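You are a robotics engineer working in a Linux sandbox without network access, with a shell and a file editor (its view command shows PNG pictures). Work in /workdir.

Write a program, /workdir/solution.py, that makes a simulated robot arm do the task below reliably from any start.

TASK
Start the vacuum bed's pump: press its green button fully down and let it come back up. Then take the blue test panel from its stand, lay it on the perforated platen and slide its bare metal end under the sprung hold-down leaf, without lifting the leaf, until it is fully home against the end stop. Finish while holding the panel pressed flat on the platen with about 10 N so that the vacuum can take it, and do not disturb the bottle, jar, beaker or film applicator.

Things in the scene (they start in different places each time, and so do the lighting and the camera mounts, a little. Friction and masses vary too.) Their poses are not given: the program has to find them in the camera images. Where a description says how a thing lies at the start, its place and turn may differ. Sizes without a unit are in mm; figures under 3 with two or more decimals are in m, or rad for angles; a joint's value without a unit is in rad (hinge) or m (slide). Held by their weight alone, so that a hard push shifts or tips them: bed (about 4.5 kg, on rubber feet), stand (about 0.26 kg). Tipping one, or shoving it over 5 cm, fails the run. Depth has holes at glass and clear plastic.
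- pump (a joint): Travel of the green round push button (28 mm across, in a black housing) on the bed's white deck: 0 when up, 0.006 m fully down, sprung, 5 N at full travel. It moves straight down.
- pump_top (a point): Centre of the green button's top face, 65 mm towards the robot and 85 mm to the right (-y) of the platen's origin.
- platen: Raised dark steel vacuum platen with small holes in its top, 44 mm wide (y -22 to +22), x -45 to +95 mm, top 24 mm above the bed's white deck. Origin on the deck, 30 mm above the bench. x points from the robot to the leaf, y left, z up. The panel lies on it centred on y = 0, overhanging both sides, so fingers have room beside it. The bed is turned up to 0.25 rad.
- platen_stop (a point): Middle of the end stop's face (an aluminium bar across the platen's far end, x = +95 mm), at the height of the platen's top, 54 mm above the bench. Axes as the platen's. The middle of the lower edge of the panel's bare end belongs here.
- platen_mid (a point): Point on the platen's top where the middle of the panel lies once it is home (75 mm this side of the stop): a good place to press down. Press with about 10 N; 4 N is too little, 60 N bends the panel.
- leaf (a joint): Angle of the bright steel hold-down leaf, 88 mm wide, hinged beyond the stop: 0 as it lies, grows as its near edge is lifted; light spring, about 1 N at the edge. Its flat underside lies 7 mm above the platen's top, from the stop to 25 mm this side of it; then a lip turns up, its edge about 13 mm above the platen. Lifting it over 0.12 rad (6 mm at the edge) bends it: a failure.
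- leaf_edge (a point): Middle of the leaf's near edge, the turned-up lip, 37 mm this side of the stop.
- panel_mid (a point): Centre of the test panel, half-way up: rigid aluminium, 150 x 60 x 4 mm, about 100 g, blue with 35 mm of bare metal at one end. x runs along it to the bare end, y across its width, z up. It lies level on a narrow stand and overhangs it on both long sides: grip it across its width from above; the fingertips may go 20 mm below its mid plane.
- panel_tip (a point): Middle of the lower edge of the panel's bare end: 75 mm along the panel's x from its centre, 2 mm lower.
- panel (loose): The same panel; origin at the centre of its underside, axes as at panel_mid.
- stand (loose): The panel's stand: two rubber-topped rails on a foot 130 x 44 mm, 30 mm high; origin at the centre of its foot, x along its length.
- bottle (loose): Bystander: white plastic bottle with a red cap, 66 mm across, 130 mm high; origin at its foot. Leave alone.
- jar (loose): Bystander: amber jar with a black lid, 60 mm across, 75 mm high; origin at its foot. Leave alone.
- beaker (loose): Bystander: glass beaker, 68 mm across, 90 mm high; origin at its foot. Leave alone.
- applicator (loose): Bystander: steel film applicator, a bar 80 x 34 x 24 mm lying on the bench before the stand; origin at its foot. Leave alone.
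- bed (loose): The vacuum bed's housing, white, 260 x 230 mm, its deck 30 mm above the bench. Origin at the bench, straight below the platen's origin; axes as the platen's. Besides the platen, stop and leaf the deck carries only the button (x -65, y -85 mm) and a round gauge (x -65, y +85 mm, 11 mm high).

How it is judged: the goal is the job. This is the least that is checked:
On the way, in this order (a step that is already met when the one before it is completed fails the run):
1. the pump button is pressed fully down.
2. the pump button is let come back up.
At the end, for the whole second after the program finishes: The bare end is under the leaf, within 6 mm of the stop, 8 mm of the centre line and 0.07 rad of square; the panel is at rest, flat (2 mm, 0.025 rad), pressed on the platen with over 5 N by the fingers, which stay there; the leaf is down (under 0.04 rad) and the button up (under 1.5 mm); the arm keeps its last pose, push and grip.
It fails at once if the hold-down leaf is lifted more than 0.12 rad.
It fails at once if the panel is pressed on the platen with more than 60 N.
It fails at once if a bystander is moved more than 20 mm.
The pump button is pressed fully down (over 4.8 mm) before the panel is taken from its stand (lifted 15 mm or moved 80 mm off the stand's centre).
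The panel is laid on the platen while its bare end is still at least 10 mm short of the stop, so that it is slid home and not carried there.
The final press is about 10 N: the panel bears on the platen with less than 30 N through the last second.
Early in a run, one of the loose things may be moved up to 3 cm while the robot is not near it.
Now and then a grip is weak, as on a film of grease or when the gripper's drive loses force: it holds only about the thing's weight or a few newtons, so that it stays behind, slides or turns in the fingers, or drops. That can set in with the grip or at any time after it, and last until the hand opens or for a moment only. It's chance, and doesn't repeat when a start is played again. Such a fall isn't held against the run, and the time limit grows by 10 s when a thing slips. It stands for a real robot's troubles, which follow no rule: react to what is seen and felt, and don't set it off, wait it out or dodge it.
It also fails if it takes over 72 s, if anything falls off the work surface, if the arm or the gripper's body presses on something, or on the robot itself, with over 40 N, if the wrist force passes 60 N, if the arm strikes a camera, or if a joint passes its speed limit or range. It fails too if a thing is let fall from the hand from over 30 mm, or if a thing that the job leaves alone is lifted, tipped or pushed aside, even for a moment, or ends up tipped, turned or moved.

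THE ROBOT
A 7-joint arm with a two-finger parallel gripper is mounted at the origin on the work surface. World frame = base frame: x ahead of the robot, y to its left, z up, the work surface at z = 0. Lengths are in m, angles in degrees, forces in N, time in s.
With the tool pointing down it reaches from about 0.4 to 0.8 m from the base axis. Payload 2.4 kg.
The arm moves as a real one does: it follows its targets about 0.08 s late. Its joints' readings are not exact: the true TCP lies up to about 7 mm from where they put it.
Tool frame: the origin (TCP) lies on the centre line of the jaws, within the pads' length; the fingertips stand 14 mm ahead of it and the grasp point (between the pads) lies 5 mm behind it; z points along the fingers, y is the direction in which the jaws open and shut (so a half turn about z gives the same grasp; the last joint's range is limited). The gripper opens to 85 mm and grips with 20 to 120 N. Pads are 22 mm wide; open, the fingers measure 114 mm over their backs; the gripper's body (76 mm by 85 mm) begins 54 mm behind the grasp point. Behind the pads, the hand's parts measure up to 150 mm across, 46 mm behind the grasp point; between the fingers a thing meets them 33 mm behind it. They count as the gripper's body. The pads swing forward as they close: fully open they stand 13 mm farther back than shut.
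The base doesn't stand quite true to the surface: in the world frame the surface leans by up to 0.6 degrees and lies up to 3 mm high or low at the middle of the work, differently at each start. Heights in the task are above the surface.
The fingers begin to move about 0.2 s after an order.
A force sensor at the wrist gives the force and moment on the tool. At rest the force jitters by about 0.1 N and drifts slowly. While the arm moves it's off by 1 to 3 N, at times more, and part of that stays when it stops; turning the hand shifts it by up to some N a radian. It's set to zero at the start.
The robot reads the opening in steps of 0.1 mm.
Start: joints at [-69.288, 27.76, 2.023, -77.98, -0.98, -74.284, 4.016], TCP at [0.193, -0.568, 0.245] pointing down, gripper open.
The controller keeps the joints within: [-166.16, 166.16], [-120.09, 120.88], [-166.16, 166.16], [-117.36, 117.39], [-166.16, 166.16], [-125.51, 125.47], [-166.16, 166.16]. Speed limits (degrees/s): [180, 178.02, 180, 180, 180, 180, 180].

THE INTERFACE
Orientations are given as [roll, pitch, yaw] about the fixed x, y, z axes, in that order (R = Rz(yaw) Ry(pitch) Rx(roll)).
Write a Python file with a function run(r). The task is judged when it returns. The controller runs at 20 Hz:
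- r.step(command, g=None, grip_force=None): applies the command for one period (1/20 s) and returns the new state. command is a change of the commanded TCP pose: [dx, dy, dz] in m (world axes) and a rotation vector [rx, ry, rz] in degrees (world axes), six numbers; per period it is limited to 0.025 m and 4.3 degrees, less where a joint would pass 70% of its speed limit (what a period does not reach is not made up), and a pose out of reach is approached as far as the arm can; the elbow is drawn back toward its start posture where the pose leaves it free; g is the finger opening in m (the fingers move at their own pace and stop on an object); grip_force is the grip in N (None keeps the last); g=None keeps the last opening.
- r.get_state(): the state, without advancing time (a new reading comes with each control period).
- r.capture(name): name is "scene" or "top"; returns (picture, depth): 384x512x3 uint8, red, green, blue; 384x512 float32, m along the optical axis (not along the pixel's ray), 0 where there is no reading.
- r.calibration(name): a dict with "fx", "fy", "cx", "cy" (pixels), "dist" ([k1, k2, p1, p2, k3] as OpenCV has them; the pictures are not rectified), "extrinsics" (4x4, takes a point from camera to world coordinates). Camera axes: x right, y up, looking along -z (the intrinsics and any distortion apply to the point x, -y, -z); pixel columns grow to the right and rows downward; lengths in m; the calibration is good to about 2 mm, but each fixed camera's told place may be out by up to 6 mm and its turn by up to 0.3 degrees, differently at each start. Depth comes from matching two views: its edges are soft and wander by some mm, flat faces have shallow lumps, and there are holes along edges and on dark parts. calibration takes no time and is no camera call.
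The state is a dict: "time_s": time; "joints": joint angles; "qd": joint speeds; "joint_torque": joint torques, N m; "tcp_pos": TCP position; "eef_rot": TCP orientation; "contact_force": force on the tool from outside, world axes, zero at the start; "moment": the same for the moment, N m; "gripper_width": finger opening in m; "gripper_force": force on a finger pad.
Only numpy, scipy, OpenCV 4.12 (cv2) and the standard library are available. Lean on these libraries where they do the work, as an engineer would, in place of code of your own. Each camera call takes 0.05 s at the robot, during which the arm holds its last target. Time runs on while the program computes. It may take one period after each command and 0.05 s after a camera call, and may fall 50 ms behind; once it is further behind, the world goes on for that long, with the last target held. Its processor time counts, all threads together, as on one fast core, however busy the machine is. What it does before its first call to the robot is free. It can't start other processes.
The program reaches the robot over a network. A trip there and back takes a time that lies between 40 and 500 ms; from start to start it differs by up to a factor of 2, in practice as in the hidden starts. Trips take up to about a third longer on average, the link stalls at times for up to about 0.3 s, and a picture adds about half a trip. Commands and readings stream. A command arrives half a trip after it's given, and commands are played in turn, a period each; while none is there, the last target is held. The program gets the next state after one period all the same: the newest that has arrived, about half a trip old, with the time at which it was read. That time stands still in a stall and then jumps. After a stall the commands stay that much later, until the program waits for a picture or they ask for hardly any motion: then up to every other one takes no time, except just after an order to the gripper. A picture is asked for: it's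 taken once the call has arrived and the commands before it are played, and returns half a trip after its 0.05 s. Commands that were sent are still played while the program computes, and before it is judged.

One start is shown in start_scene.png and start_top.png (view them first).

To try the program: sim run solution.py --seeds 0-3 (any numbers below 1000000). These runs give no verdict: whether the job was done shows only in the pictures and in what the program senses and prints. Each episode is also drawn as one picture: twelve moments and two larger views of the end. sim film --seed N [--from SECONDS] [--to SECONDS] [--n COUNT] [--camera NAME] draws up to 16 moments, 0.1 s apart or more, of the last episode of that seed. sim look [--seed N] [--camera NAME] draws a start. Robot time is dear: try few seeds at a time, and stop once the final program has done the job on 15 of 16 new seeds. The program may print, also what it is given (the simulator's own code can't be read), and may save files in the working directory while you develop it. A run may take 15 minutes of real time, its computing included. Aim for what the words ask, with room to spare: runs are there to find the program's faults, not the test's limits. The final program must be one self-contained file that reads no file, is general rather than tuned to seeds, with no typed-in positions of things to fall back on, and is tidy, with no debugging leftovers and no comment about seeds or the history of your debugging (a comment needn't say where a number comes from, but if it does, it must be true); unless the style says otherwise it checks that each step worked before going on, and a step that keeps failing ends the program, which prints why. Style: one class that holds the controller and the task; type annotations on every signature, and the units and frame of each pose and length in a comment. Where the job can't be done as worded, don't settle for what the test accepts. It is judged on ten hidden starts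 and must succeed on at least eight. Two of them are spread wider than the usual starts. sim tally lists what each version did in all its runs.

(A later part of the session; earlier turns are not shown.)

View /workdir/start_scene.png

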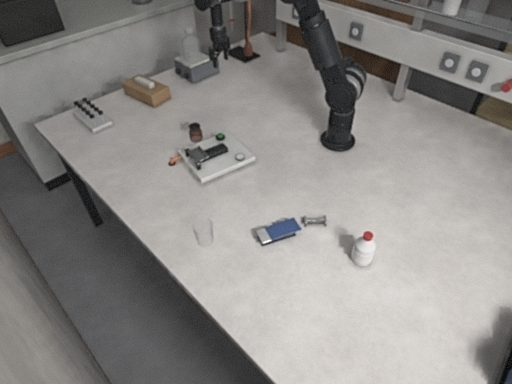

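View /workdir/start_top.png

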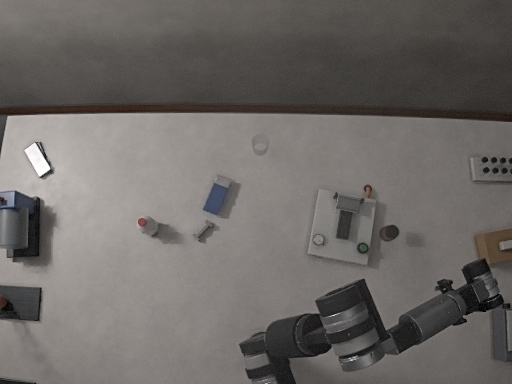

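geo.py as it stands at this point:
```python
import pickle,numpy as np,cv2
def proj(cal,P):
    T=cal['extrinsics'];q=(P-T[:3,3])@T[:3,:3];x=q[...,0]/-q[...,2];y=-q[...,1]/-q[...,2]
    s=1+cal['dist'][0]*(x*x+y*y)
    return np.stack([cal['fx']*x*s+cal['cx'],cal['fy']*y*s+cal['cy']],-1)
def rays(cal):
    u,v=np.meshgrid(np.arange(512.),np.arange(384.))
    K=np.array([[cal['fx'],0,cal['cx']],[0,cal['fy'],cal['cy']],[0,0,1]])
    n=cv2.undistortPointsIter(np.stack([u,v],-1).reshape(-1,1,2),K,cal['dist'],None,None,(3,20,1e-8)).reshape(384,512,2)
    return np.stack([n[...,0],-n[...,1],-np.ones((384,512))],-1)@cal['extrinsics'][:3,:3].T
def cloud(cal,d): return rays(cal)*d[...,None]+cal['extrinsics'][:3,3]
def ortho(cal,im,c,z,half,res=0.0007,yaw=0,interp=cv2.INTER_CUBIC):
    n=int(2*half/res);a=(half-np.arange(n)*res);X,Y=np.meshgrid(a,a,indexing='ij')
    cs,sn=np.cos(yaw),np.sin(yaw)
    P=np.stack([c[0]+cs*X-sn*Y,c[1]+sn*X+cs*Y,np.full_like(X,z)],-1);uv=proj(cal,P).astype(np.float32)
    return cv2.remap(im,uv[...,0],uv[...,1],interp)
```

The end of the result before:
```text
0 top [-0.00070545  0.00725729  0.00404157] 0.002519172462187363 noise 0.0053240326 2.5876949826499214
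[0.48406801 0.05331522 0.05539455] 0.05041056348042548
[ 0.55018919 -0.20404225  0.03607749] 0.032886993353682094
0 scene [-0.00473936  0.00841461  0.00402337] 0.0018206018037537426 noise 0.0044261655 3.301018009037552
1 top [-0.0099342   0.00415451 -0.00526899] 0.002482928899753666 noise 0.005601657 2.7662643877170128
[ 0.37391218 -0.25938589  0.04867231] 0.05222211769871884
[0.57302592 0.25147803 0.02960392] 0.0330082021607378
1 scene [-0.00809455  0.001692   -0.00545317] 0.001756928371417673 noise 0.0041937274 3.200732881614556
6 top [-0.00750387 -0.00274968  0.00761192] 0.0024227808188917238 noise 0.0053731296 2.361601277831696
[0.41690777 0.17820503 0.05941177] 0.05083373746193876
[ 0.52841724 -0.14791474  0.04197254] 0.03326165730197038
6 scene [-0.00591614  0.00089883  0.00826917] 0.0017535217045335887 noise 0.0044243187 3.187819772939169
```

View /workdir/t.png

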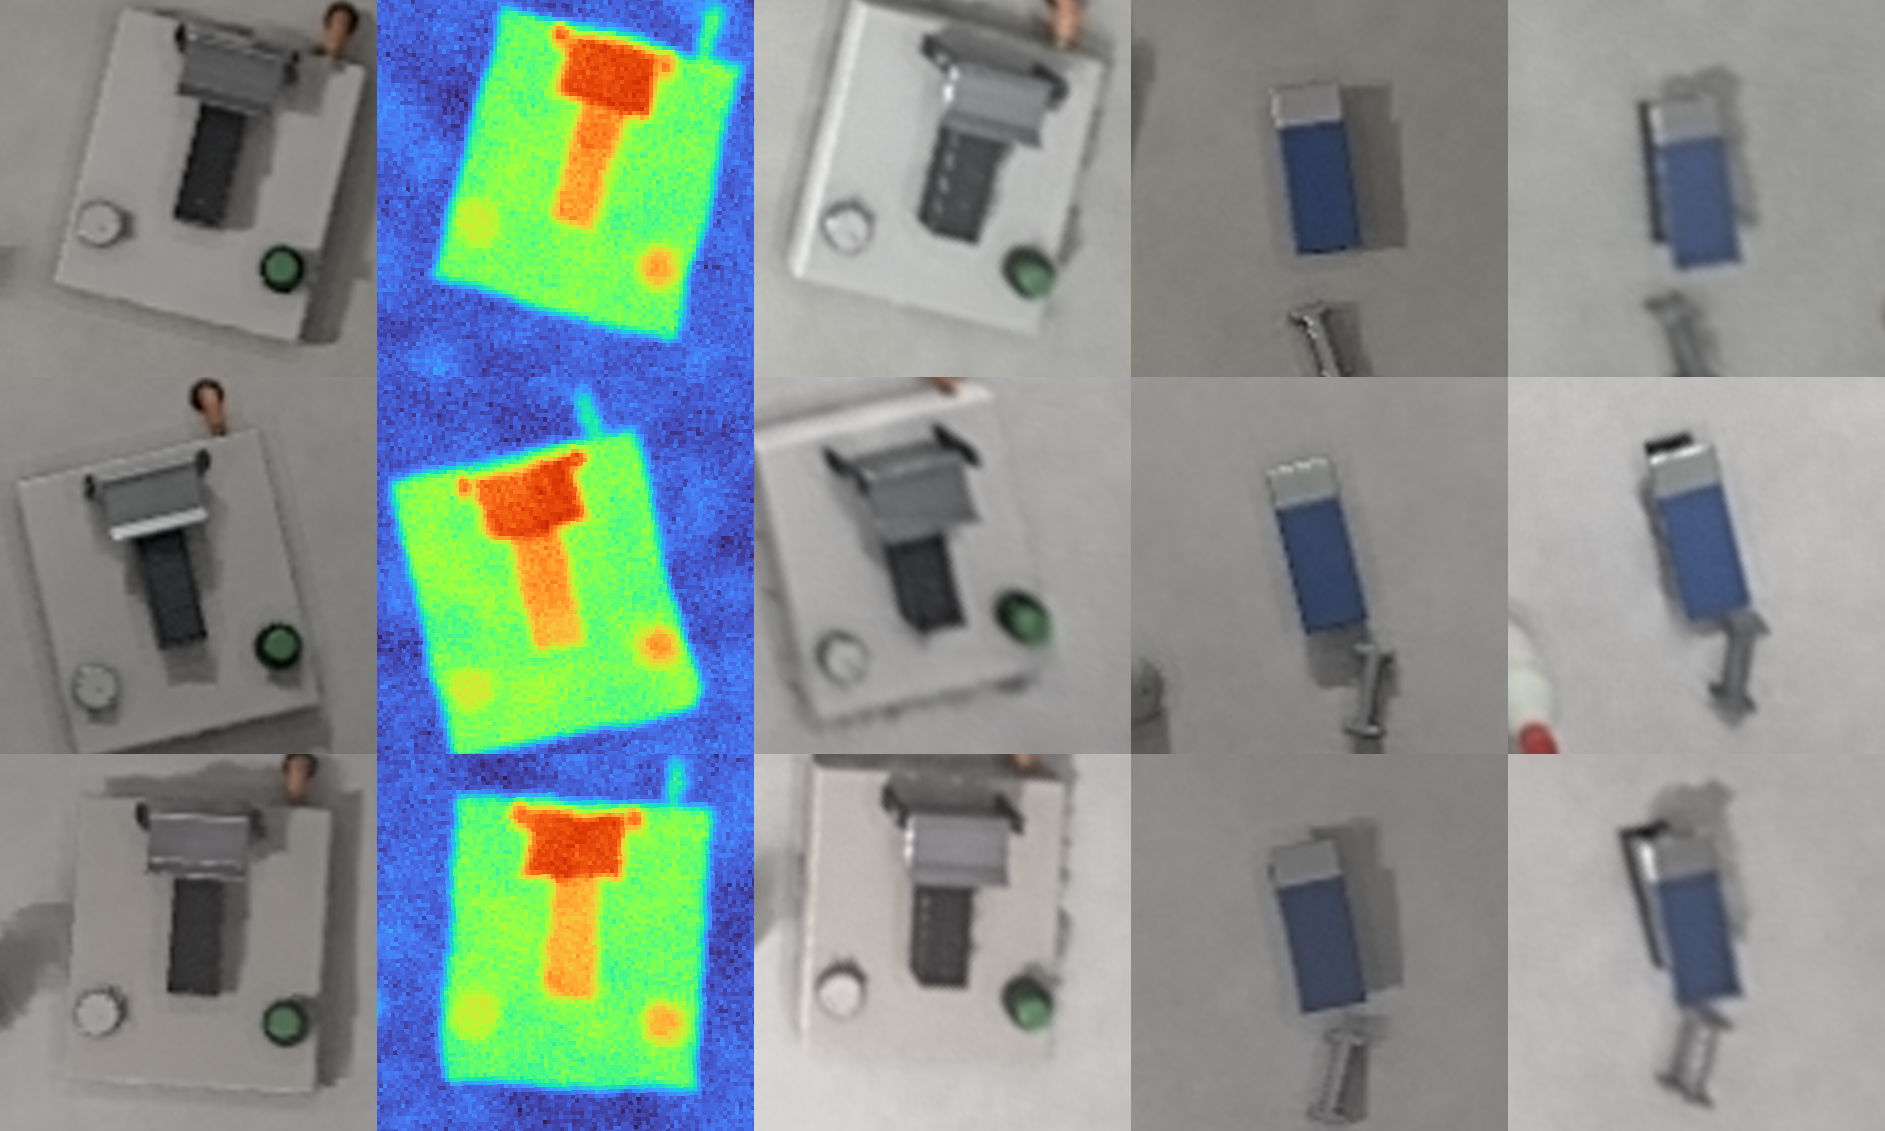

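```bash
cd /workdir; cat > v3.py <<'E'
from geo import *
from scipy.optimize import least_squares
from scipy.special import expit
import time
def view(d,n,N=2):
    cal=d['cal'][n];im=np.mean([a[0] for a in d[n][:N]],0).astype(np.float32);D=np.array([a[1] for a in d[n][:N]]);dep=D.sum(0)/np.maximum((D>0).sum(0),1)
    R=rays(cal);o=cal['extrinsics'][:3,3];P=R*dep[...,None]+o;ok=(dep>0)&(P[...,0]>.25)&(P[...,0]<.9)&(abs(P[...,1])<.6)
    m=ok&(abs(P[...,2])<.02)
    for i in range(4):
        A=np.c_[P[m][:,:2],np.ones(m.sum())];c=np.linalg.lstsq(A,P[m][:,2],rcond=None)[0]
        h=P[...,2]-(P[...,:2]@c[:2]+c[2]);m=ok&(abs(h)<.008)
    def onplane(H):
        t=(H+c[2]+o[:2]@c[:2]-o[2])/(R[...,2]-R[...,:2]@c[:2]);return o+R*t[...,None]
    return cal,im,P,h,ok,c,onplane,dep
def box(x,y,x0,x1,hw,s=.003): return expit((x-x0)/s)*expit((x1-x)/s)*expit((hw-abs(y))/s)
def loc(p,xy):
    c,s=np.cos(p[2]),np.sin(p[2]);d=xy-p[:2];return d[...,0]*c+d[...,1]*s,-d[...,0]*s+d[...,1]*c
def model(p,xy):
    x,y=loc(p,xy)
    return .03*box(x,y,-.11,.15,.115)+.024*box(x,y,-.045,.058,.022)+.034*box(x,y,.058,.125,.044)
acc={'top':[],'scene':[]};hs=[]
for k in range(12):
    d=pickle.load(open(f'data/g{k}.pkl','rb'));s=''
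    for n in('top','scene'):
        cal,im,P,h,ok,c,onplane,dep=view(d,n,4)
        gr=im[...,1]-.5*(im[...,0]+im[...,2]);g=ok&(gr>12)&(gr>.2*im[...,1])&(h>.03)&(h<.07)
        Q=onplane(.054)[...,:2];B=np.median(Q[g],0);near=np.linalg.norm(Q-B,axis=-1)<.022;w=np.clip(gr-.3*gr[near].max(),0,None)*near;B=(Q*w[...,None]).sum((0,1))/w.sum()
        m=ok&(np.linalg.norm(P[...,:2]-B-[.08,.085],axis=-1)<.26)&(h<.08);xy=P[m][:,:2];H=h[m]
        def fromB(a):return np.r_[B+[.065*np.cos(a)-.085*np.sin(a),.065*np.sin(a)+.085*np.cos(a)],a]
        p=min((fromB(a) for a in np.arange(-.6,.6,.05)),key=lambda p:np.abs(model(p,xy)-H).sum())
        p=least_squares(lambda p:model(p,xy)-H,p,loss='cauchy',f_scale=.005,x_scale=[1,1,10]).x
        q=fromB(p[2]);s+=f' {n} {g.sum()} {q.round(4)} depth-button {((p-q)[:2]*1e3).round(1)}'
        acc[n].append(ortho(cal,im,q,.054+q[:2]@c[:2]+c[2],.18,.0006,q[2]))
        if n=='top':hs.append(ortho(cal,h.astype(np.float32),q,.03+q[:2]@c[:2]+c[2],.18,.0006,q[2],1).clip(-.01,.08))
    print(k,s)
H=np.median(hs,0);a=.18-np.arange(600)*.0006
for x in np.arange(-.13,.18,.005):print(round(x,3),[round(1e3*H[int((.18-x)/.0006),int((.18-y)/.0006)]) for y in(0,-.085,.085,.04)],end=';')
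cv2.imwrite('t.png',np.hstack([np.mean(acc[n],0).clip(0,255).astype(np.uint8)[...,::-1] for n in acc]+[cv2.applyColorMap(((H+.01)/.09*255).clip(0,255).astype(np.uint8),cv2.COLORMAP_TURBO)]))
d=pickle.load(open(f'data/g0.pkl','rb'));o=[]
for n in acc:
    cal,im,P,h,ok,c,onplane,dep=view(d,n,1);x=cv2.applyColorMap(((h+.01)/.15*255).clip(0,255).astype(np.uint8),cv2.COLORMAP_TURBO);x[dep==0]=255;o.append(cv2.resize(x,None,fx=1.8,fy=1.8,interpolation=0))
cv2.imwrite('s.png',np.hstack(o))
E
python3 v3.py
```

View /workdir/t.png

View /workdir/s.png

```text
0  top 54 [ 0.5669  0.1213 -0.252 ] depth-button [-8.7  3.8] scene 10 [ 0.5601  0.1251 -0.2577] depth-button [-19.2  -3.8]
1  top 44 [ 0.4183 -0.1602  0.224 ] depth-button [-11.4  -3.3] scene 29 [ 0.4341 -0.1587  0.2293] depth-button [-23.3 -17.1]
2  top 42 [ 0.5396  0.1883 -0.2022] depth-button [-9.1  2.8] scene 39 [ 0.538   0.2    -0.1951] depth-button [-20.5  -6.9]
3  top 41 [ 0.5507  0.2178 -0.2006] depth-button [-8.3  1.2] scene 13 [ 0.5603  0.2248 -0.2153] depth-button [-20.9  -5. ]
4  top 54 [ 0.4755 -0.1239  0.0332] depth-button [-11.1  -1.5] scene 37 [ 0.4844 -0.1106  0.0479] depth-button [-21.9 -15. ]
5  top 47 [ 0.4765 -0.2634 -0.1178] depth-button [-11.7  -0.4] scene 28 [ 0.4885 -0.2581 -0.1053] depth-button [-21.9 -12.6]
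6  top 16 [ 0.4838  0.2591 -0.05  ] depth-button [-10.5   0.6] scene 13 [ 0.501   0.2693 -0.0542] depth-button [-20.3  -7.1]
7  top 49 [ 0.4342 -0.1475 -0.1329] depth-button [-10.9   0.2] scene 21 [ 0.4363 -0.1303 -0.1275] depth-button [-22.  -13.7]
8  top 63 [0.4265 0.3061 0.1427] depth-button [-11.4  -1.4] scene 31 [0.4382 0.3135 0.1404] depth-button [-20.5 -10.4]
9  top 43 [ 0.4876 -0.1784  0.1466] depth-button [-12.   -5.3] scene 30 [ 0.4866 -0.1713  0.141 ] depth-button [-21.8 -16.2]
10  top 10 [ 0.4972  0.1337 -0.1694] depth-button [-10.1   1.9] scene 2 [ 0.5065  0.1439 -0.1774] depth-button [-20.1  -6.1]
11  top 51 [ 0.5575  0.103  -0.2432] depth-button [-10.6   4.2] scene 41 [ 0.5707  0.1086 -0.2246] depth-button [-20.1  -7.6]
-0.13 [4, 5, 6, 2];-0.125 [16, 17, 18, 12];-0.12 [26, 25, 27, 24];-0.115 [29, 29, 29, 30];-0.11 [31, 31, 29, 31];-0.105 [29, 29, 30, 31];-0.1 [30, 30, 30, 31];-0.095 [30, 30, 30, 30];-0.09 [30, 31, 31, 31];-0.085 [32, 36, 35, 31];-0.08 [30, 42, 38, 31];-0.075 [31, 47, 40, 30];-0.07 [31, 50, 41, 31];-0.065 [31, 52, 40, 31];-0.06 [30, 52, 40, 30];-0.055 [30, 51, 40, 31];-0.05 [33, 48, 39, 29];-0.045 [40, 41, 36, 30];-0.04 [48, 33, 33, 31];-0.035 [54, 31, 31, 30];-0.03 [54, 29, 31, 30];-0.025 [53, 29, 31, 30];-0.02 [55, 29, 30, 30];-0.015 [55, 29, 30, 30];-0.01 [54, 29, 30, 30];-0.005 [54, 29, 30, 30];0.0 [53, 29, 29, 31];0.005 [54, 30, 30, 31];0.01 [54, 29, 30, 30];0.015 [54, 29, 31, 31];0.02 [55, 30, 31, 30];0.025 [53, 30, 31, 31];0.03 [53, 31, 30, 30];0.035 [54, 30, 30, 31];0.04 [54, 30, 30, 31];0.045 [54, 30, 31, 31];0.05 [53, 31, 31, 31];0.055 [54, 31, 30, 31];0.06 [55, 30, 30, 32];0.065 [58, 30, 30, 40];0.07 [64, 30, 30, 51];0.075 [65, 30, 30, 59];0.08 [63, 30, 31, 61];0.085 [64, 30, 29, 60];0.09 [64, 30, 30, 58];0.095 [64, 30, 30, 60];0.1 [64, 30, 31, 59];0.105 [63, 31, 30, 60];0.11 [64, 31, 30, 60];0.115 [64, 31, 31, 60];0.12 [61, 30, 29, 57];0.125 [48, 31, 30, 47];0.13 [32, 29, 29, 34];0.135 [15, 23, 16, 18];0.14 [3, 18, 5, 6];0.145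 [1, 17, 1, 1];0.15 [0, 20, 1, 1];0.155 [0, 20, 1, 0];0.16 [0, 20, 0, 0];0.165 [0, 20, 1, -1];0.17 [0, 17, 1, -2];0.175 [0, 15, 1, 0];
```

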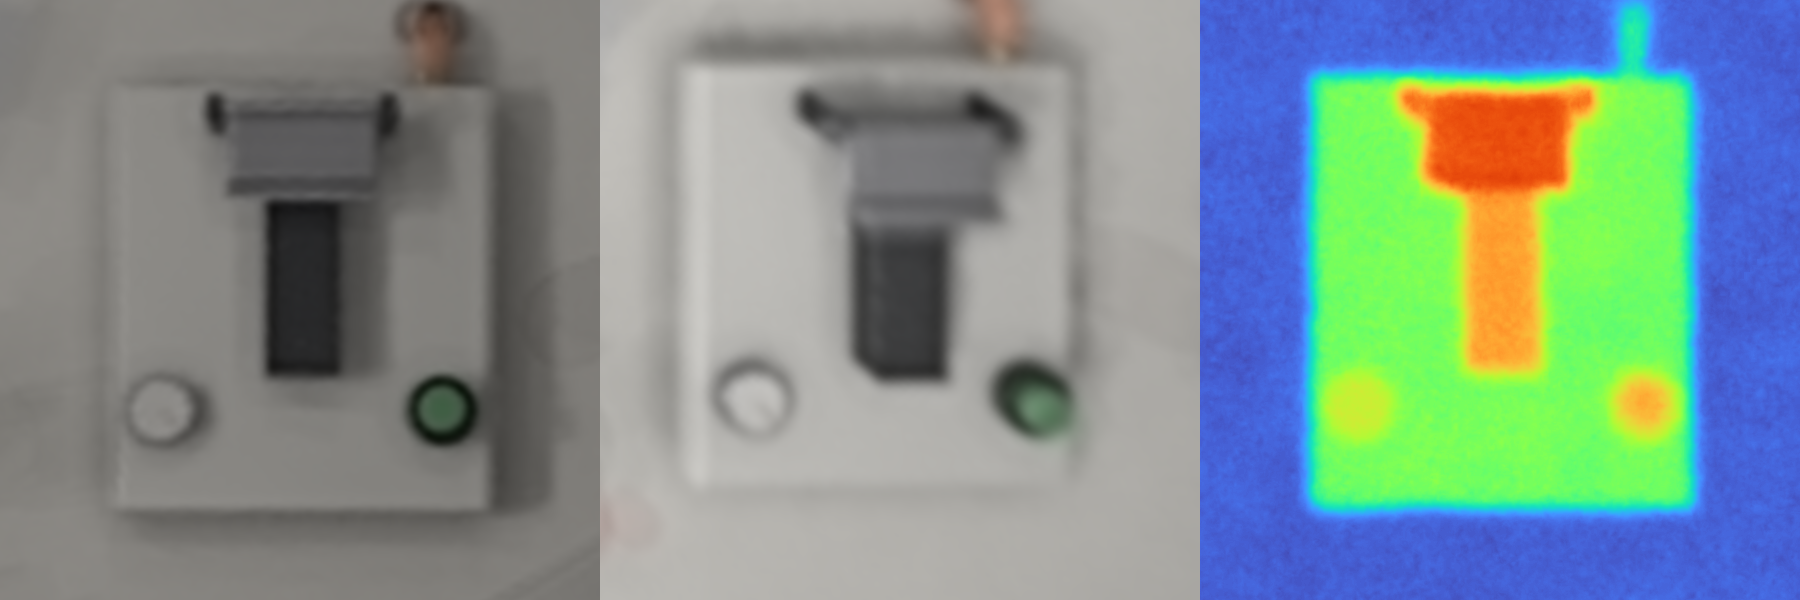

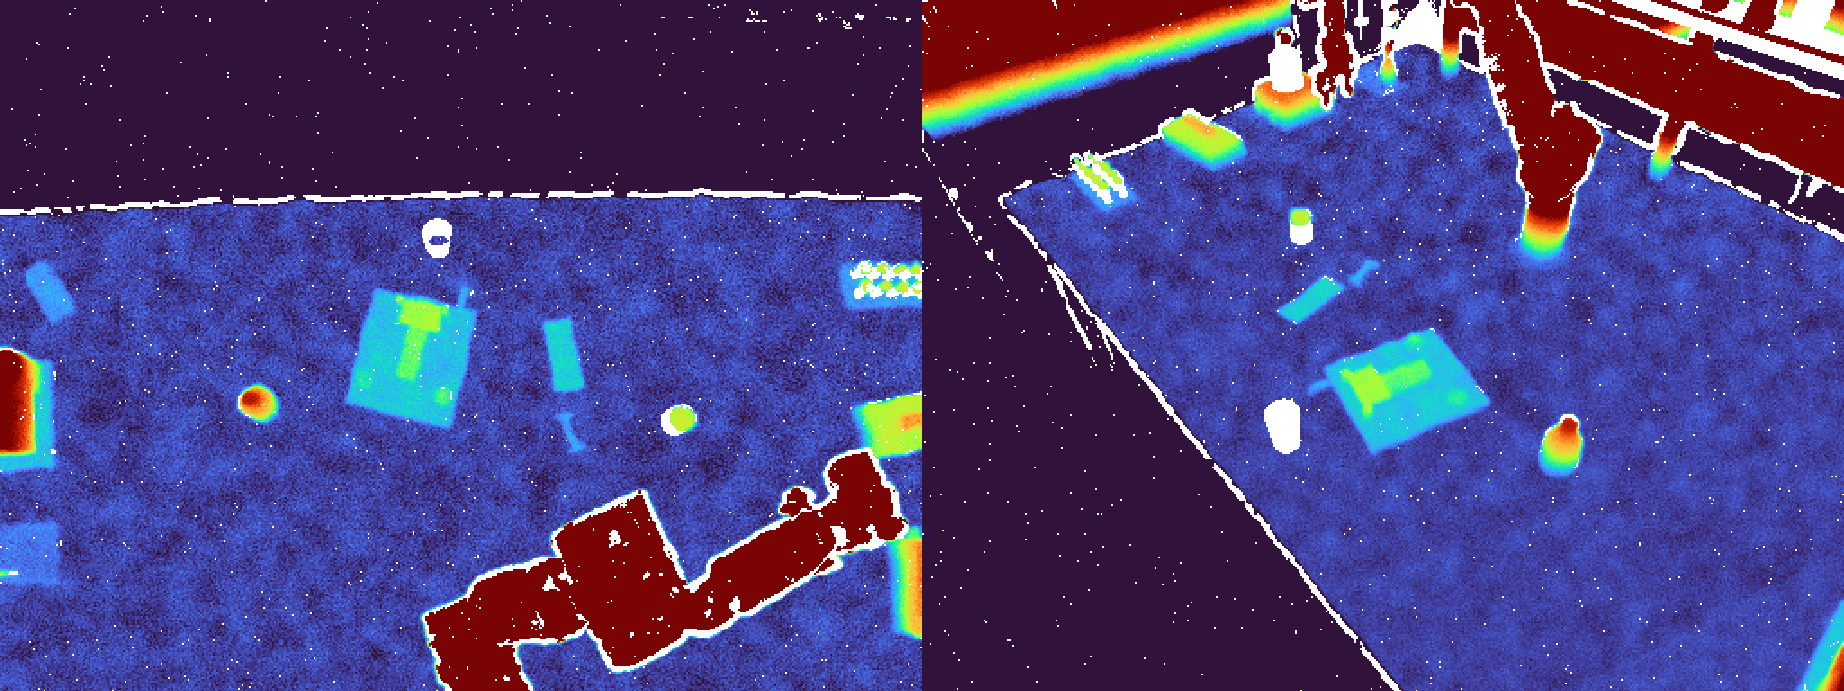

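```bash
cd /workdir; cat > exp1.py <<'E'
import numpy as np, pickle, cv2
from scipy.spatial.transform import Rotation as Rot
def run(r):
    s=r.get_state();cmd=s['tcp_pos'].copy();R=Rot.from_euler('xyz',s['eef_rot'],degrees=True);log=[];tag='';pics={}
    def step(d,rv=(0,0,0),g=None,f=None):
        nonlocal s,cmd
        s=r.step([*d,*rv],g,f);cmd=cmd+d;log.append(dict(s,cmd=cmd.copy(),tag=tag))
    def wait(n,g=None,f=None):
        for i in range(n):step(np.zeros(3),g=g,f=f)
    def move(p,yaw,T):
        nonlocal R
        R1=Rot.from_euler('xyz',[np.pi,0,yaw]);rv=(R1*R.inv()).as_rotvec(degrees=True);R=R1
        cyl=lambda p:np.array([np.hypot(p[0],p[1]),np.arctan2(p[1],p[0]),p[2]]);a,b=cyl(cmd),cyl(p);n=int(T*20);u0=0
        for i in range(1,n+1):
            u=.5-.5*np.cos(np.pi*i/n);c=a+(b-a)*u;step(np.array([c[0]*np.cos(c[1]),c[0]*np.sin(c[1]),c[2]])-cmd,rv*(u-u0));u0=u
    B=np.array([.480,-.117,0]);yaw=.036;M=Rot.from_euler('z',yaw).as_matrix();P=lambda x,y,z:B+M@[x,y,z]
    def probe(d,v,th,L):
        wait(8);f0=s['contact_force'];d=M@d
        for i in range(int(L/v*20)):
            step(d*v/20)
            if (f0-s['contact_force'])@d>th:break
        wait(12)
    def pic(k):pics[k]={n:r.capture(n) for n in('top','scene')}
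    wait(1,0.,40);tag='go';move(P(-.09,.02,.17),yaw,2.2);wait(10);pic('hover')
    move(P(-.02,0,.085),yaw,1);tag='z';probe([0,0,-1],.008,4,.04)
    tag='m';move(cmd+[0,0,.008],yaw,.4);z=cmd[2];move(P(-.075,0,z),yaw,.8);move(P(-.075,0,z-.018),yaw,.5);tag='x';probe([1,0,0],.012,4,.04)
    tag='m';move(P(-.075,0,z-.018),yaw,.4);move(P(-.075,-.045,z-.018),yaw,.6);move(P(-.02,-.045,z-.018),yaw,.7);tag='y';probe([0,1,0],.012,4,.04)
    tag='m';move(P(-.02,-.045,z+.01),yaw,.6);move(P(-.02,.045,z+.01),yaw,.9);move(P(-.02,.045,z-.018),yaw,.6);tag='y2';probe([0,-1,0],.012,4,.04)
    tag='m';move(P(-.02,.045,z+.01),yaw,.6);move(P(-.065,-.085,z+.005),yaw,1);tag='b';probe([0,0,-1],.008,10,.04)
    tag='m';move(P(-.09,.02,.17),yaw,1);wait(4);pic('h2')
    pickle.dump((log,pics,B,M),open('data/e1.pkl','wb'))
E
sim run exp1.py --seeds 4; cat > p1.py <<'E'
import pickle,numpy as np
np.set_printoptions(suppress=True,precision=2,linewidth=200)
log,pics,B,M=pickle.load(open('data/e1.pkl','rb'))
for t in('go','z','x','y','y2','b'):
    L=[l for l in log if l['tag']==t];print(t)
    for l in (L[::4] if t=='go' else L[2:-32:5]+L[-32 if t=='b' else -24::2]):print(round(l['time_s'],2),(l['cmd']-B)@M*1e3,(l['tcp_pos']-l['cmd'])@M*1e3,l['contact_force']@M,l['eef_rot'],l['gripper_width'],round(l['gripper_force'],1))
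E
python3 p1.py
```

```text
seed 4: ran (36.21 s)
  peaks (forces smoothed over 0.04 s; joint_speed as a share of its limit): {'wrist_N': 20.86, 'joint_speed': 0.24}
seed 4 drawn, picture: /workdir/pics/film_13_4.png
1 run
go
0.07 [-302.29 -439.58  244.21] [-0.65 -0.46  0.09] [-0.05  0.03 -0.05] [180.     0.11 -71.21] 0.085384 0.0
0.28 [-287.07 -428.47  241.96] [-13.23  -9.62   1.84] [-0.63 -0.8   0.33] [180.     0.1  -70.82] 0.080912 0.0
0.47 [-254.63 -402.    236.89] [-22.77 -18.96   3.91] [-0.12  0.33 -0.32] [-179.99    0.05  -67.43] 0.052832 0.0
0.68 [-211.71 -359.81  229.42] [-27.47 -28.45   5.83] [ 0.14 -0.82  0.93] [-179.98    0.    -61.39] 0.021528 0.0
0.88 [-166.97 -303.3   220.14] [-27.42 -37.06   6.99] [ 0.85  0.26 -0.15] [-179.97   -0.02  -53.27] 0.0 0.0
1.07 [-128.56 -236.71  209.8 ] [-22.47 -42.58   7.66] [1.35 0.44 1.09] [-179.96   -0.04  -43.63] 0.0 0.0
1.27 [-101.82 -166.82  199.26] [-14.7  -43.57   7.79] [ 0.86 -0.16 -0.06] [-179.95   -0.07  -33.24] 0.0 0.0
1.47 [ -87.94 -101.29  189.35] [ -7.48 -42.62   7.79] [ 1.5   0.01 -1.33] [-179.98   -0.09  -23.37] 0.0 0.0
1.68 [-84.3  -46.69 180.88] [ -1.13 -32.64   6.49] [0.62 0.23 0.4 ] [179.91  -0.09 -13.54] 0.0 0.0
1.88 [-86.27  -7.27 174.54] [  2.31 -21.59   5.09] [ 1.77  0.3  -0.6 ] [179.92  -0.11  -5.72] 0.0 0.0
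2.07 [-89.16  14.98 170.85] [  2.43 -11.42   3.57] [1.28 0.51 0.62] [179.93  -0.12  -0.52] 0.0 0.0
2.27 [-90.  20. 170.] [0.75 0.03 2.42] [ 0.68  0.22 -0.18] [179.88  -0.23   2.2 ] 0.0 0.0
2.48 [-90.  20. 170.] [-0.65  1.19  0.82] [ 0.87 -0.33  0.04] [179.98  -0.05   2.32] 0.0 0.0
2.67 [-90.  20. 170.] [-0.27 -0.45  0.85] [ 0.97 -0.24  0.17] [179.99  -0.09   2.07] 0.0 0.0
3.15 [-86.19  18.9  165.37] [-3.58  0.76  5.34] [0.59 0.05 0.44] [-180.     -0.1     2.08] 0.0 0.0
3.35 [-70.9   14.52 146.79] [-10.33   2.62  14.53] [1.21 0.28 0.7 ] [179.97  -0.21   2.06] 0.0 0.0
3.55 [-49.53   8.41 120.85] [-13.47   4.13  17.42] [ 0.88 -0.34  0.31] [-179.98   -0.1     2.11] 0.0 0.0
3.75 [-30.26   2.92  97.45] [-11.42   4.17  14.07] [ 1.13 -0.32  0.16] [-179.91   -0.02    2.09] 0.0 0.0
3.95 [-20.43   0.12  85.52] [-4.95  2.26  5.43] [ 0.68 -0.42 -0.62] [-179.9     0.04    2.08] 0.0 0.0
z
3.97 [-20.   0.  85.] [-4.45  2.12  4.85] [ 1.02 -0.83 -0.8 ] [-179.9     0.04    2.09] 0.0 0.0
4.4 [-20.   0.  85.] [-0.2  -1.39  1.52] [ 0.8  -0.34  0.04] [179.92  -0.14   2.04] 0.0 0.0
4.65 [-20.   0.  83.] [ 0.11 -1.01  3.43] [ 1.   -0.15 -0.02] [179.96  -0.17   2.03] 0.0 0.0
4.9 [-20.   0.  81.] [ 0.02 -0.46  3.63] [ 1.09 -0.26 -0.04] [179.99  -0.11   2.06] 0.0 0.0
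5.15 [-20.   0.  79.] [ 0.05 -0.36  3.53] [ 0.85  0.1  -0.03] [180.    -0.1    2.07] 0.0 0.0
5.39 [-20.   0.  77.] [ 0.07 -0.36  3.62] [ 0.68 -0.25  0.13] [180.    -0.11   2.06] 0.0 0.0
5.65 [-20.   0.  75.] [ 0.09 -0.37  3.56] [ 1.04 -0.18 -0.08] [180.    -0.11   2.06] 0.0 0.0
5.9 [-20.   0.  73.] [ 0.17 -0.39  3.6 ] [ 0.85 -0.41  0.14] [180.    -0.12   2.06] 0.0 0.0
6.15 [-20.   0.  71.] [ 0.28 -0.41  3.65] [ 1.02 -0.27 -0.17] [179.99  -0.13   2.06] 0.0 0.0
6.4 [-20.   0.  69.] [ 0.44 -0.45  3.73] [ 0.95 -0.56  0.25] [179.99  -0.14   2.06] 0.0 0.0
6.65 [-20.   0.  67.] [ 0.63 -0.49  3.82] [ 0.92 -0.41  0.25] [179.99  -0.16   2.06] 0.0 0.0
6.9 [-20.   0.  65.] [ 0.31 -0.42  3.67] [ 1.18 -0.23  0.08] [179.99  -0.13   2.06] 0.0 0.0
7.15 [-20.   0.  63.] [ 0.14 -0.38  3.58] [ 1.01 -0.52  0.13] [180.    -0.11   2.06] 0.0 0.0
7.4 [-20.   0.  61.] [ 0.09 -0.37  3.56] [ 1.01 -0.27  0.17] [180.    -0.11   2.06] 0.0 0.0
7.65 [-20.   0.  59.] [ 0.08 -0.37  3.55] [ 0.9  -0.1   0.06] [180.    -0.11   2.06] 0.0 0.0
7.9 [-20.   0.  57.] [ 0.08 -0.37  3.55] [ 1.19 -0.07 -0.02] [180.    -0.11   2.06] 0.0 0.0
8.15 [-20.   0.  55.] [ 0.08 -0.37  3.55] [ 0.87 -0.45  0.08] [180.    -0.11   2.06] 0.0 0.0
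8.4 [-20.   0.  53.] [ 0.08 -0.37  3.55] [ 0.76 -0.15 -0.03] [180.    -0.11   2.06] 0.0 0.0
8.85 [-20.    0.   49.4] [ 0.07 -0.37  3.55] [ 0.77 -0.3   0.06] [180.    -0.11   2.06] 0.0 0.0
8.95 [-20.    0.   48.6] [ 0.08 -0.37  3.55] [ 1.   -0.32  0.24] [180.    -0.11   2.06] 0.0 0.0
9.05 [-20.    0.   47.8] [ 0.07 -0.37  3.55] [ 0.63 -0.27  0.26] [180.    -0.11   2.06] 0.0 0.0
9.15 [-20.   0.  47.] [ 0.08 -0.37  3.55] [ 0.95 -0.26  0.32] [180.    -0.11   2.06] 0.0 0.0
9.25 [-20.    0.   46.2] [ 0.07 -0.37  3.55] [ 0.98 -0.4   0.16] [180.    -0.11   2.06] 0.0 0.0
9.35 [-20.    0.   45.4] [ 0.07 -0.37  3.55] [ 0.74 -0.35  0.34] [180.    -0.11   2.06] 0.0 0.0
9.45 [-20.   0.  45.] [ 0.07 -0.37  3.15] [ 0.91 -0.36  0.23] [180.    -0.11   2.06] 0.0 0.0
9.54 [-20.   0.  45.] [ 0.07 -0.37  2.42] [ 0.78 -0.37  0.4 ] [180.    -0.11   2.06] 0.0 0.0
9.65 [-20.   0.  45.] [ 0.07 -0.37  1.55] [ 0.96 -0.51  0.27] [180.    -0.11   2.06] 0.0 0.0
9.75 [-20.   0.  45.] [ 0.   -0.34  0.9 ] [ 0.97 -0.37  0.16] [-180.     -0.1     2.06] 0.0 0.0
9.85 [-20.   0.  45.] [-0.13 -0.34  0.81] [ 0.91 -0.57  0.03] [-180.     -0.08    2.06] 0.0 0.0
9.95 [-20.   0.  45.] [-0.2  -0.34  0.85] [ 0.95 -0.57  0.  ] [-180.     -0.09    2.06] 0.0 0.0
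x
11.85 [-75.   0.  35.] [-0.35 -0.39  0.35] [ 0.84 -0.4   0.11] [-179.99   -0.01    2.05] 0.0 0.0
12.1 [-75.   0.  35.] [-0.23 -0.36  0.45] [ 0.87 -0.39  0.05] [-179.99   -0.04    2.06] 0.0 0.0
12.35 [-72.   0.  35.] [-2.31 -0.55  0.97] [ 1.06 -0.3   0.35] [179.99  -0.14   2.02] 0.0 0.0
12.6 [-69.   0.  35.] [-1.69 -1.07  1.35] [ 0.71 -0.27  0.01] [179.96  -0.17   1.94] 0.0 0.0
12.85 [-66.  -0.  35.] [-1.51 -0.47  0.99] [ 0.72 -0.39  0.05] [-179.99   -0.13    2.  ] 0.0 0.0
13.1 [-63.  -0.  35.] [-1.45 -0.42  0.96] [ 0.76 -0.2  -0.  ] [-180.     -0.11    2.04] 0.0 0.0
13.35 [-60.  -0.  35.] [-1.41 -0.31  0.95] [ 0.48 -0.19  0.26] [-180.     -0.11    2.06] 0.0 0.0
13.6 [-57.  -0.  35.] [-1.42 -0.35  0.95] [ 0.65 -0.29  0.  ] [180.    -0.11   2.06] 0.0 0.0
13.85 [-54.  -0.  35.] [-1.43 -0.38  0.95] [ 0.83 -0.39  0.01] [180.    -0.11   2.06] 0.0 0.0
14.1 [-51.  -0.  35.] [-1.44 -0.41  0.95] [ 0.86 -0.19  0.01] [180.    -0.11   2.05] 0.0 0.0
14.35 [-48.  -0.  35.] [-1.44 -0.43  0.95] [ 0.66 -0.33 -0.01] [180.    -0.11   2.05] 0.0 0.0
14.85 [-42.  -0.  35.] [-1.4  -0.3   0.95] [ 0.74 -0.62  0.07] [180.    -0.11   2.07] 0.0 0.0
14.95 [-40.8  -0.   35. ] [-1.4  -0.3   0.95] [ 0.68 -0.4   0.06] [180.    -0.11   2.07] 0.0 0.0
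15.05 [-39.6  -0.   35. ] [-1.4  -0.3   0.95] [ 0.77 -0.59 -0.08] [180.    -0.11   2.07] 0.0 0.0
15.15 [-38.4  -0.   35. ] [-1.4  -0.3   0.95] [ 0.76 -0.4  -0.17] [180.    -0.11   2.07] 0.0 0.0
15.25 [-37.2  -0.   35. ] [-1.4  -0.3   0.95] [ 0.83 -0.45  0.11] [180.    -0.11   2.07] 0.0 0.0
15.34 [-36.  -0.  35.] [-1.5  -0.3   0.95] [ 0.96 -0.51  0.08] [180.    -0.11   2.07] 0.0 0.0
15.45 [-35.4  -0.   35. ] [-0.8  -0.29  0.95] [ 0.67 -0.22  0.39] [180.    -0.11   2.07] 0.0 0.0
15.55 [-35.4  -0.   35. ] [ 0.21 -0.29  0.94] [ 0.86 -0.47  0.05] [180.    -0.12   2.08] 0.0 0.0
15.65 [-35.4  -0.   35. ] [ 0.24 -0.28  0.93] [ 0.77 -0.33  0.06] [180.    -0.11   2.08] 0.0 0.0
15.75 [-35.4  -0.   35. ] [ 0.24 -0.28  0.93] [ 0.7  -0.24  0.2 ] [180.    -0.11   2.08] 0.0 0.0
15.85 [-35.4  -0.   35. ] [ 0.24 -0.28  0.93] [ 0.82 -0.37  0.15] [180.    -0.11   2.08] 0.0 0.0
15.95 [-35.4  -0.   35. ] [ 0.24 -0.28  0.93] [ 0.76 -0.47  0.05] [180.    -0.11   2.08] 0.0 0.0
y
17.85 [-20. -45.  35.] [0.53 0.16 0.62] [ 0.65 -0.21  0.26] [180.    -0.1    2.15] 0.0 0.0
18.1 [-20. -45.  35.] [0.61 0.1  0.81] [ 0.8  -0.48  0.1 ] [180.    -0.09   2.14] 0.0 0.0
18.35 [-20. -42.  35.] [-0.26 -2.17  0.94] [ 0.95 -0.61 -0.19] [-179.98   -0.06    2.01] 0.0 0.0
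18.6 [-20. -39.  35.] [-0.22 -2.44  0.98] [ 0.68 -0.35  0.01] [-179.99   -0.09    1.98] 0.0 0.0
18.85 [-20. -36.  35.] [ 0.01 -1.96  0.96] [ 0.82 -0.38 -0.08] [-180.     -0.1     2.05] 0.0 0.0
19.1 [-20. -33.  35.] [ 0.07 -1.85  0.96] [ 0.97 -0.5   0.07] [180.    -0.11   2.06] 0.0 0.0
19.35 [-20. -30.  35.] [ 0.08 -1.85  0.96] [ 0.83 -0.29  0.23] [180.    -0.11   2.06] 0.0 0.0
19.6 [-20. -27.  35.] [ 0.08 -1.86  0.96] [ 0.72 -0.48  0.16] [180.    -0.11   2.06] 0.0 0.0
19.85 [-20. -24.  35.] [ 0.07 -1.86  0.96] [ 0.67 -0.66 -0.04] [180.    -0.11   2.06] 0.0 0.0
20.1 [-20. -21.  35.] [ 0.07 -1.86  0.96] [ 0.89 -0.4  -0.03] [180.    -0.11   2.06] 0.0 0.0
20.35 [-20. -18.  35.] [ 0.07 -1.86  0.96] [ 0.77 -0.41  0.24] [180.    -0.11   2.06] 0.0 0.0
20.85 [-20. -12.  35.] [ 0.07 -1.86  0.96] [ 0.72 -0.6   0.17] [180.    -0.11   2.06] 0.0 0.0
20.95 [-20.  -10.8  35. ] [ 0.08 -1.86  0.96] [ 0.58 -0.31 -0.03] [180.    -0.11   2.06] 0.0 0.0
21.05 [-20.   -9.6  35. ] [ 0.07 -1.86  0.96] [ 0.72 -0.45 -0.09] [180.    -0.11   2.06] 0.0 0.0
21.15 [-20.   -8.4  35. ] [ 0.07 -1.86  0.96] [ 0.59 -0.41  0.39] [180.    -0.11   2.06] 0.0 0.0
21.25 [-20.   -7.2  35. ] [ 0.07 -1.86  0.96] [ 0.67 -0.4   0.25] [180.    -0.11   2.06] 0.0 0.0
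21.35 [-20.  -6.  35.] [ 0.07 -1.86  0.96] [ 0.87 -0.38  0.03] [180.    -0.11   2.06] 0.0 0.0
21.45 [-20.   -5.4  35. ] [ 0.07 -1.26  0.96] [ 0.92 -0.4   0.1 ] [180.    -0.11   2.06] 0.0 0.0
21.55 [-20.   -5.4  35. ] [ 0.07 -0.29  0.96] [ 0.7  -0.18  0.11] [-180.     -0.11    2.08] 0.0 0.0
21.65 [-20.   -5.4  35. ] [ 0.1  -0.21  0.96] [ 0.71 -0.31  0.14] [180.    -0.11   2.08] 0.0 0.0
21.75 [-20.   -5.4  35. ] [ 0.13 -0.16  0.95] [ 0.65 -0.24  0.21] [180.    -0.11   2.09] 0.0 0.0
21.85 [-20.   -5.4  35. ] [ 0.18 -0.09  0.94] [ 0.64 -0.27  0.16] [180.    -0.11   2.1 ] 0.0 0.0
21.95 [-20.   -5.4  35. ] [ 0.22 -0.01  0.92] [ 0.66 -0.34  0.24] [180.    -0.11   2.11] 0.0 0.0
y2
24.25 [-20.  45.  35.] [-0.34 -0.5   0.43] [ 0.89 -0.41  0.08] [179.99  -0.02   2.05] 0.0 0.0
24.5 [-20.  45.  35.] [-0.27 -0.47  0.42] [ 0.8  -0.25  0.14] [180.    -0.04   2.05] 0.0 0.0
24.75 [-20.  42.  35.] [-0.41  1.33  0.62] [ 1.03 -0.25 -0.02] [180.    -0.06   2.08] 0.0 0.0
25.0 [-20.  39.  35.] [-0.09  1.03  1.02] [ 0.55 -0.4   0.26] [179.99  -0.15   2.05] 0.0 0.0
25.25 [-20.  36.  35.] [0.37 1.09 1.54] [ 0.66 -0.18 -0.13] [180.    -0.2    2.05] 0.0 0.0
25.5 [-20.  33.  35.] [0.15 1.16 1.08] [ 0.65 -0.46 -0.03] [-180.     -0.13    2.06] 0.0 0.0
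25.75 [-20.  30.  35.] [0.07 1.08 0.98] [ 0.63 -0.33 -0.03] [180.    -0.11   2.05] 0.0 0.0
26.0 [-20.  27.  35.] [0.11 1.26 0.93] [ 0.57 -0.12  0.3 ] [-179.99   -0.11    2.06] 0.0 0.0
26.25 [-20.  24.  35.] [0.08 1.19 0.95] [ 0.83 -0.19 -0.11] [-179.99   -0.11    2.05] 0.0 0.0
26.5 [-20.  21.  35.] [0.05 1.09 0.96] [ 0.43 -0.2   0.02] [-180.     -0.11    2.04] 0.0 0.0
26.75 [-20.  18.  35.] [0.11 1.29 0.93] [ 0.84 -0.24 -0.05] [-179.98   -0.11    2.05] 0.0 0.0
27.24 [-20.  12.  35.] [0.09 1.33 0.94] [ 0.72 -0.23  0.13] [-179.98   -0.11    2.04] 0.0 0.0
27.35 [-20.   10.8  35. ] [0.11 1.25 0.93] [ 1.07 -0.18  0.25] [-179.99   -0.11    2.06] 0.0 0.0
27.45 [-20.    9.6  35. ] [0.09 1.19 0.94] [ 0.81 -0.42  0.01] [-180.     -0.11    2.06] 0.0 0.0
27.55 [-20.    8.4  35. ] [0.07 1.13 0.95] [ 0.83 -0.22  0.19] [-180.     -0.11    2.06] 0.0 0.0
27.65 [-20.    7.2  35. ] [0.06 1.08 0.96] [ 0.51 -0.34 -0.01] [180.    -0.11   2.05] 0.0 0.0
27.75 [-20.   6.  35.] [0.03 1.02 0.97] [ 0.75 -0.4   0.13] [179.99  -0.11   2.05] 0.0 0.0
27.85 [-20.    5.4  35. ] [0.09 0.58 0.94] [ 0.92 -0.49  0.09] [-180.     -0.11    2.06] 0.0 0.0
27.95 [-20.    5.4  35. ] [ 0.12 -0.34  0.94] [ 0.78 -0.44  0.13] [-180.     -0.11    2.05] 0.0 0.0
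28.05 [-20.    5.4  35. ] [ 0.1  -0.41  0.93] [ 0.73 -0.29 -0.07] [-180.     -0.11    2.06] 0.0 0.0
28.15 [-20.    5.4  35. ] [ 0.1  -0.41  0.93] [ 0.7  -0.19 -0.01] [-180.     -0.11    2.06] 0.0 0.0
28.25 [-20.    5.4  35. ] [ 0.1  -0.41  0.93] [ 0.71 -0.39 -0.03] [-180.     -0.11    2.06] 0.0 0.0
28.35 [-20.    5.4  35. ] [ 0.1  -0.41  0.93] [ 0.71 -0.34  0.04] [-180.     -0.11    2.06] 0.0 0.0
b
30.14 [-65. -85.  58.] [-1.21 -0.96  0.83] [ 0.58 -0.55  0.04] [-180.     -0.      1.94] 0.0 0.0
30.4 [-65. -85.  58.] [-0.4  -0.78  1.02] [ 0.84 -0.23 -0.19] [179.99  -0.08   2.01] 0.0 0.0
30.65 [-65. -85.  56.] [ 0.07 -0.81  2.21] [ 0.86 -0.18  0.03] [179.96  -0.12   2.03] 0.0 0.0
30.9 [-65. -85.  54.] [ 0.95 -0.57  2.37] [ 0.72 -0.39  0.04] [179.95  -0.18   2.1 ] 0.0 0.0
31.15 [-65. -85.  52.] [ 0.59 -0.07  2.1 ] [ 0.93 -0.28  0.07] [179.98  -0.13   2.12] 0.0 0.0
31.4 [-65. -85.  50.] [ 0.21 -0.32  2.  ] [ 0.75 -0.53 -0.07] [179.99  -0.12   2.07] 0.0 0.0
31.65 [-65. -85.  48.] [ 0.09 -0.39  1.96] [ 0.58 -0.3   0.25] [180.    -0.11   2.06] 0.0 0.0
31.85 [-65.  -85.   46.4] [ 0.08 -0.38  1.95] [ 0.93 -0.46  0.1 ] [180.    -0.11   2.06] 0.0 0.0
31.95 [-65.  -85.   45.6] [ 0.08 -0.38  1.95] [ 0.95 -0.54  0.08] [180.    -0.11   2.06] 0.0 0.0
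32.05 [-65.  -85.   44.8] [ 0.08 -0.38  1.95] [ 0.87 -0.47  0.23] [180.    -0.11   2.06] 0.0 0.0
32.15 [-65. -85.  44.] [ 0.07 -0.37  1.95] [ 0.74 -0.36 -0.22] [180.    -0.11   2.06] 0.0 0.0
32.25 [-65.  -85.   43.2] [ 0.08 -0.37  1.95] [ 0.81 -0.47 -0.  ] [180.    -0.11   2.06] 0.0 0.0
32.35 [-65.  -85.   42.4] [ 0.07 -0.37  1.95] [ 0.98 -0.41  0.02] [180.    -0.11   2.06] 0.0 0.0
32.45 [-65.  -85.   41.6] [ 0.08 -0.37  1.95] [ 0.8  -0.26 -0.22] [180.    -0.11   2.06] 0.0 0.0
32.55 [-65.  -85.   40.8] [ 0.07 -0.37  1.95] [ 0.64 -0.42  0.01] [180.    -0.11   2.06] 0.0 0.0
32.65 [-65. -85.  40.] [ 0.08 -0.37  1.95] [ 0.72 -0.28  0.08] [180.    -0.11   2.06] 0.0 0.0
32.75 [-65.  -85.   39.2] [ 0.08 -0.37  1.97] [0.69 0.11 4.28] [180.    -0.11   2.06] 0.0 2.3
32.85 [-65.  -85.   38.8] [ 0.08 -0.4   2.28] [-0.8   2.15 15.43] [-180.     -0.1     2.07] 0.0 7.6
32.95 [-65.  -85.   38.8] [ 0.09 -0.41  2.24] [-1.54  2.72 20.53] [-179.99   -0.11    2.07] 0.0 10.2
33.05 [-65.  -85.   38.8] [ 0.09 -0.41  2.24] [-1.59  2.74 20.66] [-179.99   -0.11    2.07] 0.0 10.2
33.15 [-65.  -85.   38.8] [ 0.09 -0.41  2.24] [-1.7   2.8  20.62] [-179.99   -0.11    2.07] 0.0 10.2
33.25 [-65.  -85.   38.8] [ 0.09 -0.41  2.24] [-1.53  2.72 20.6 ] [-179.99   -0.11    2.07] 0.0 10.2
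33.35 [-65.  -85.   38.8] [ 0.09 -0.42  2.24] [-1.5   2.79 20.67] [-179.99   -0.11    2.07] 0.0 10.2
```

View /workdir/pics/film_13_4.png

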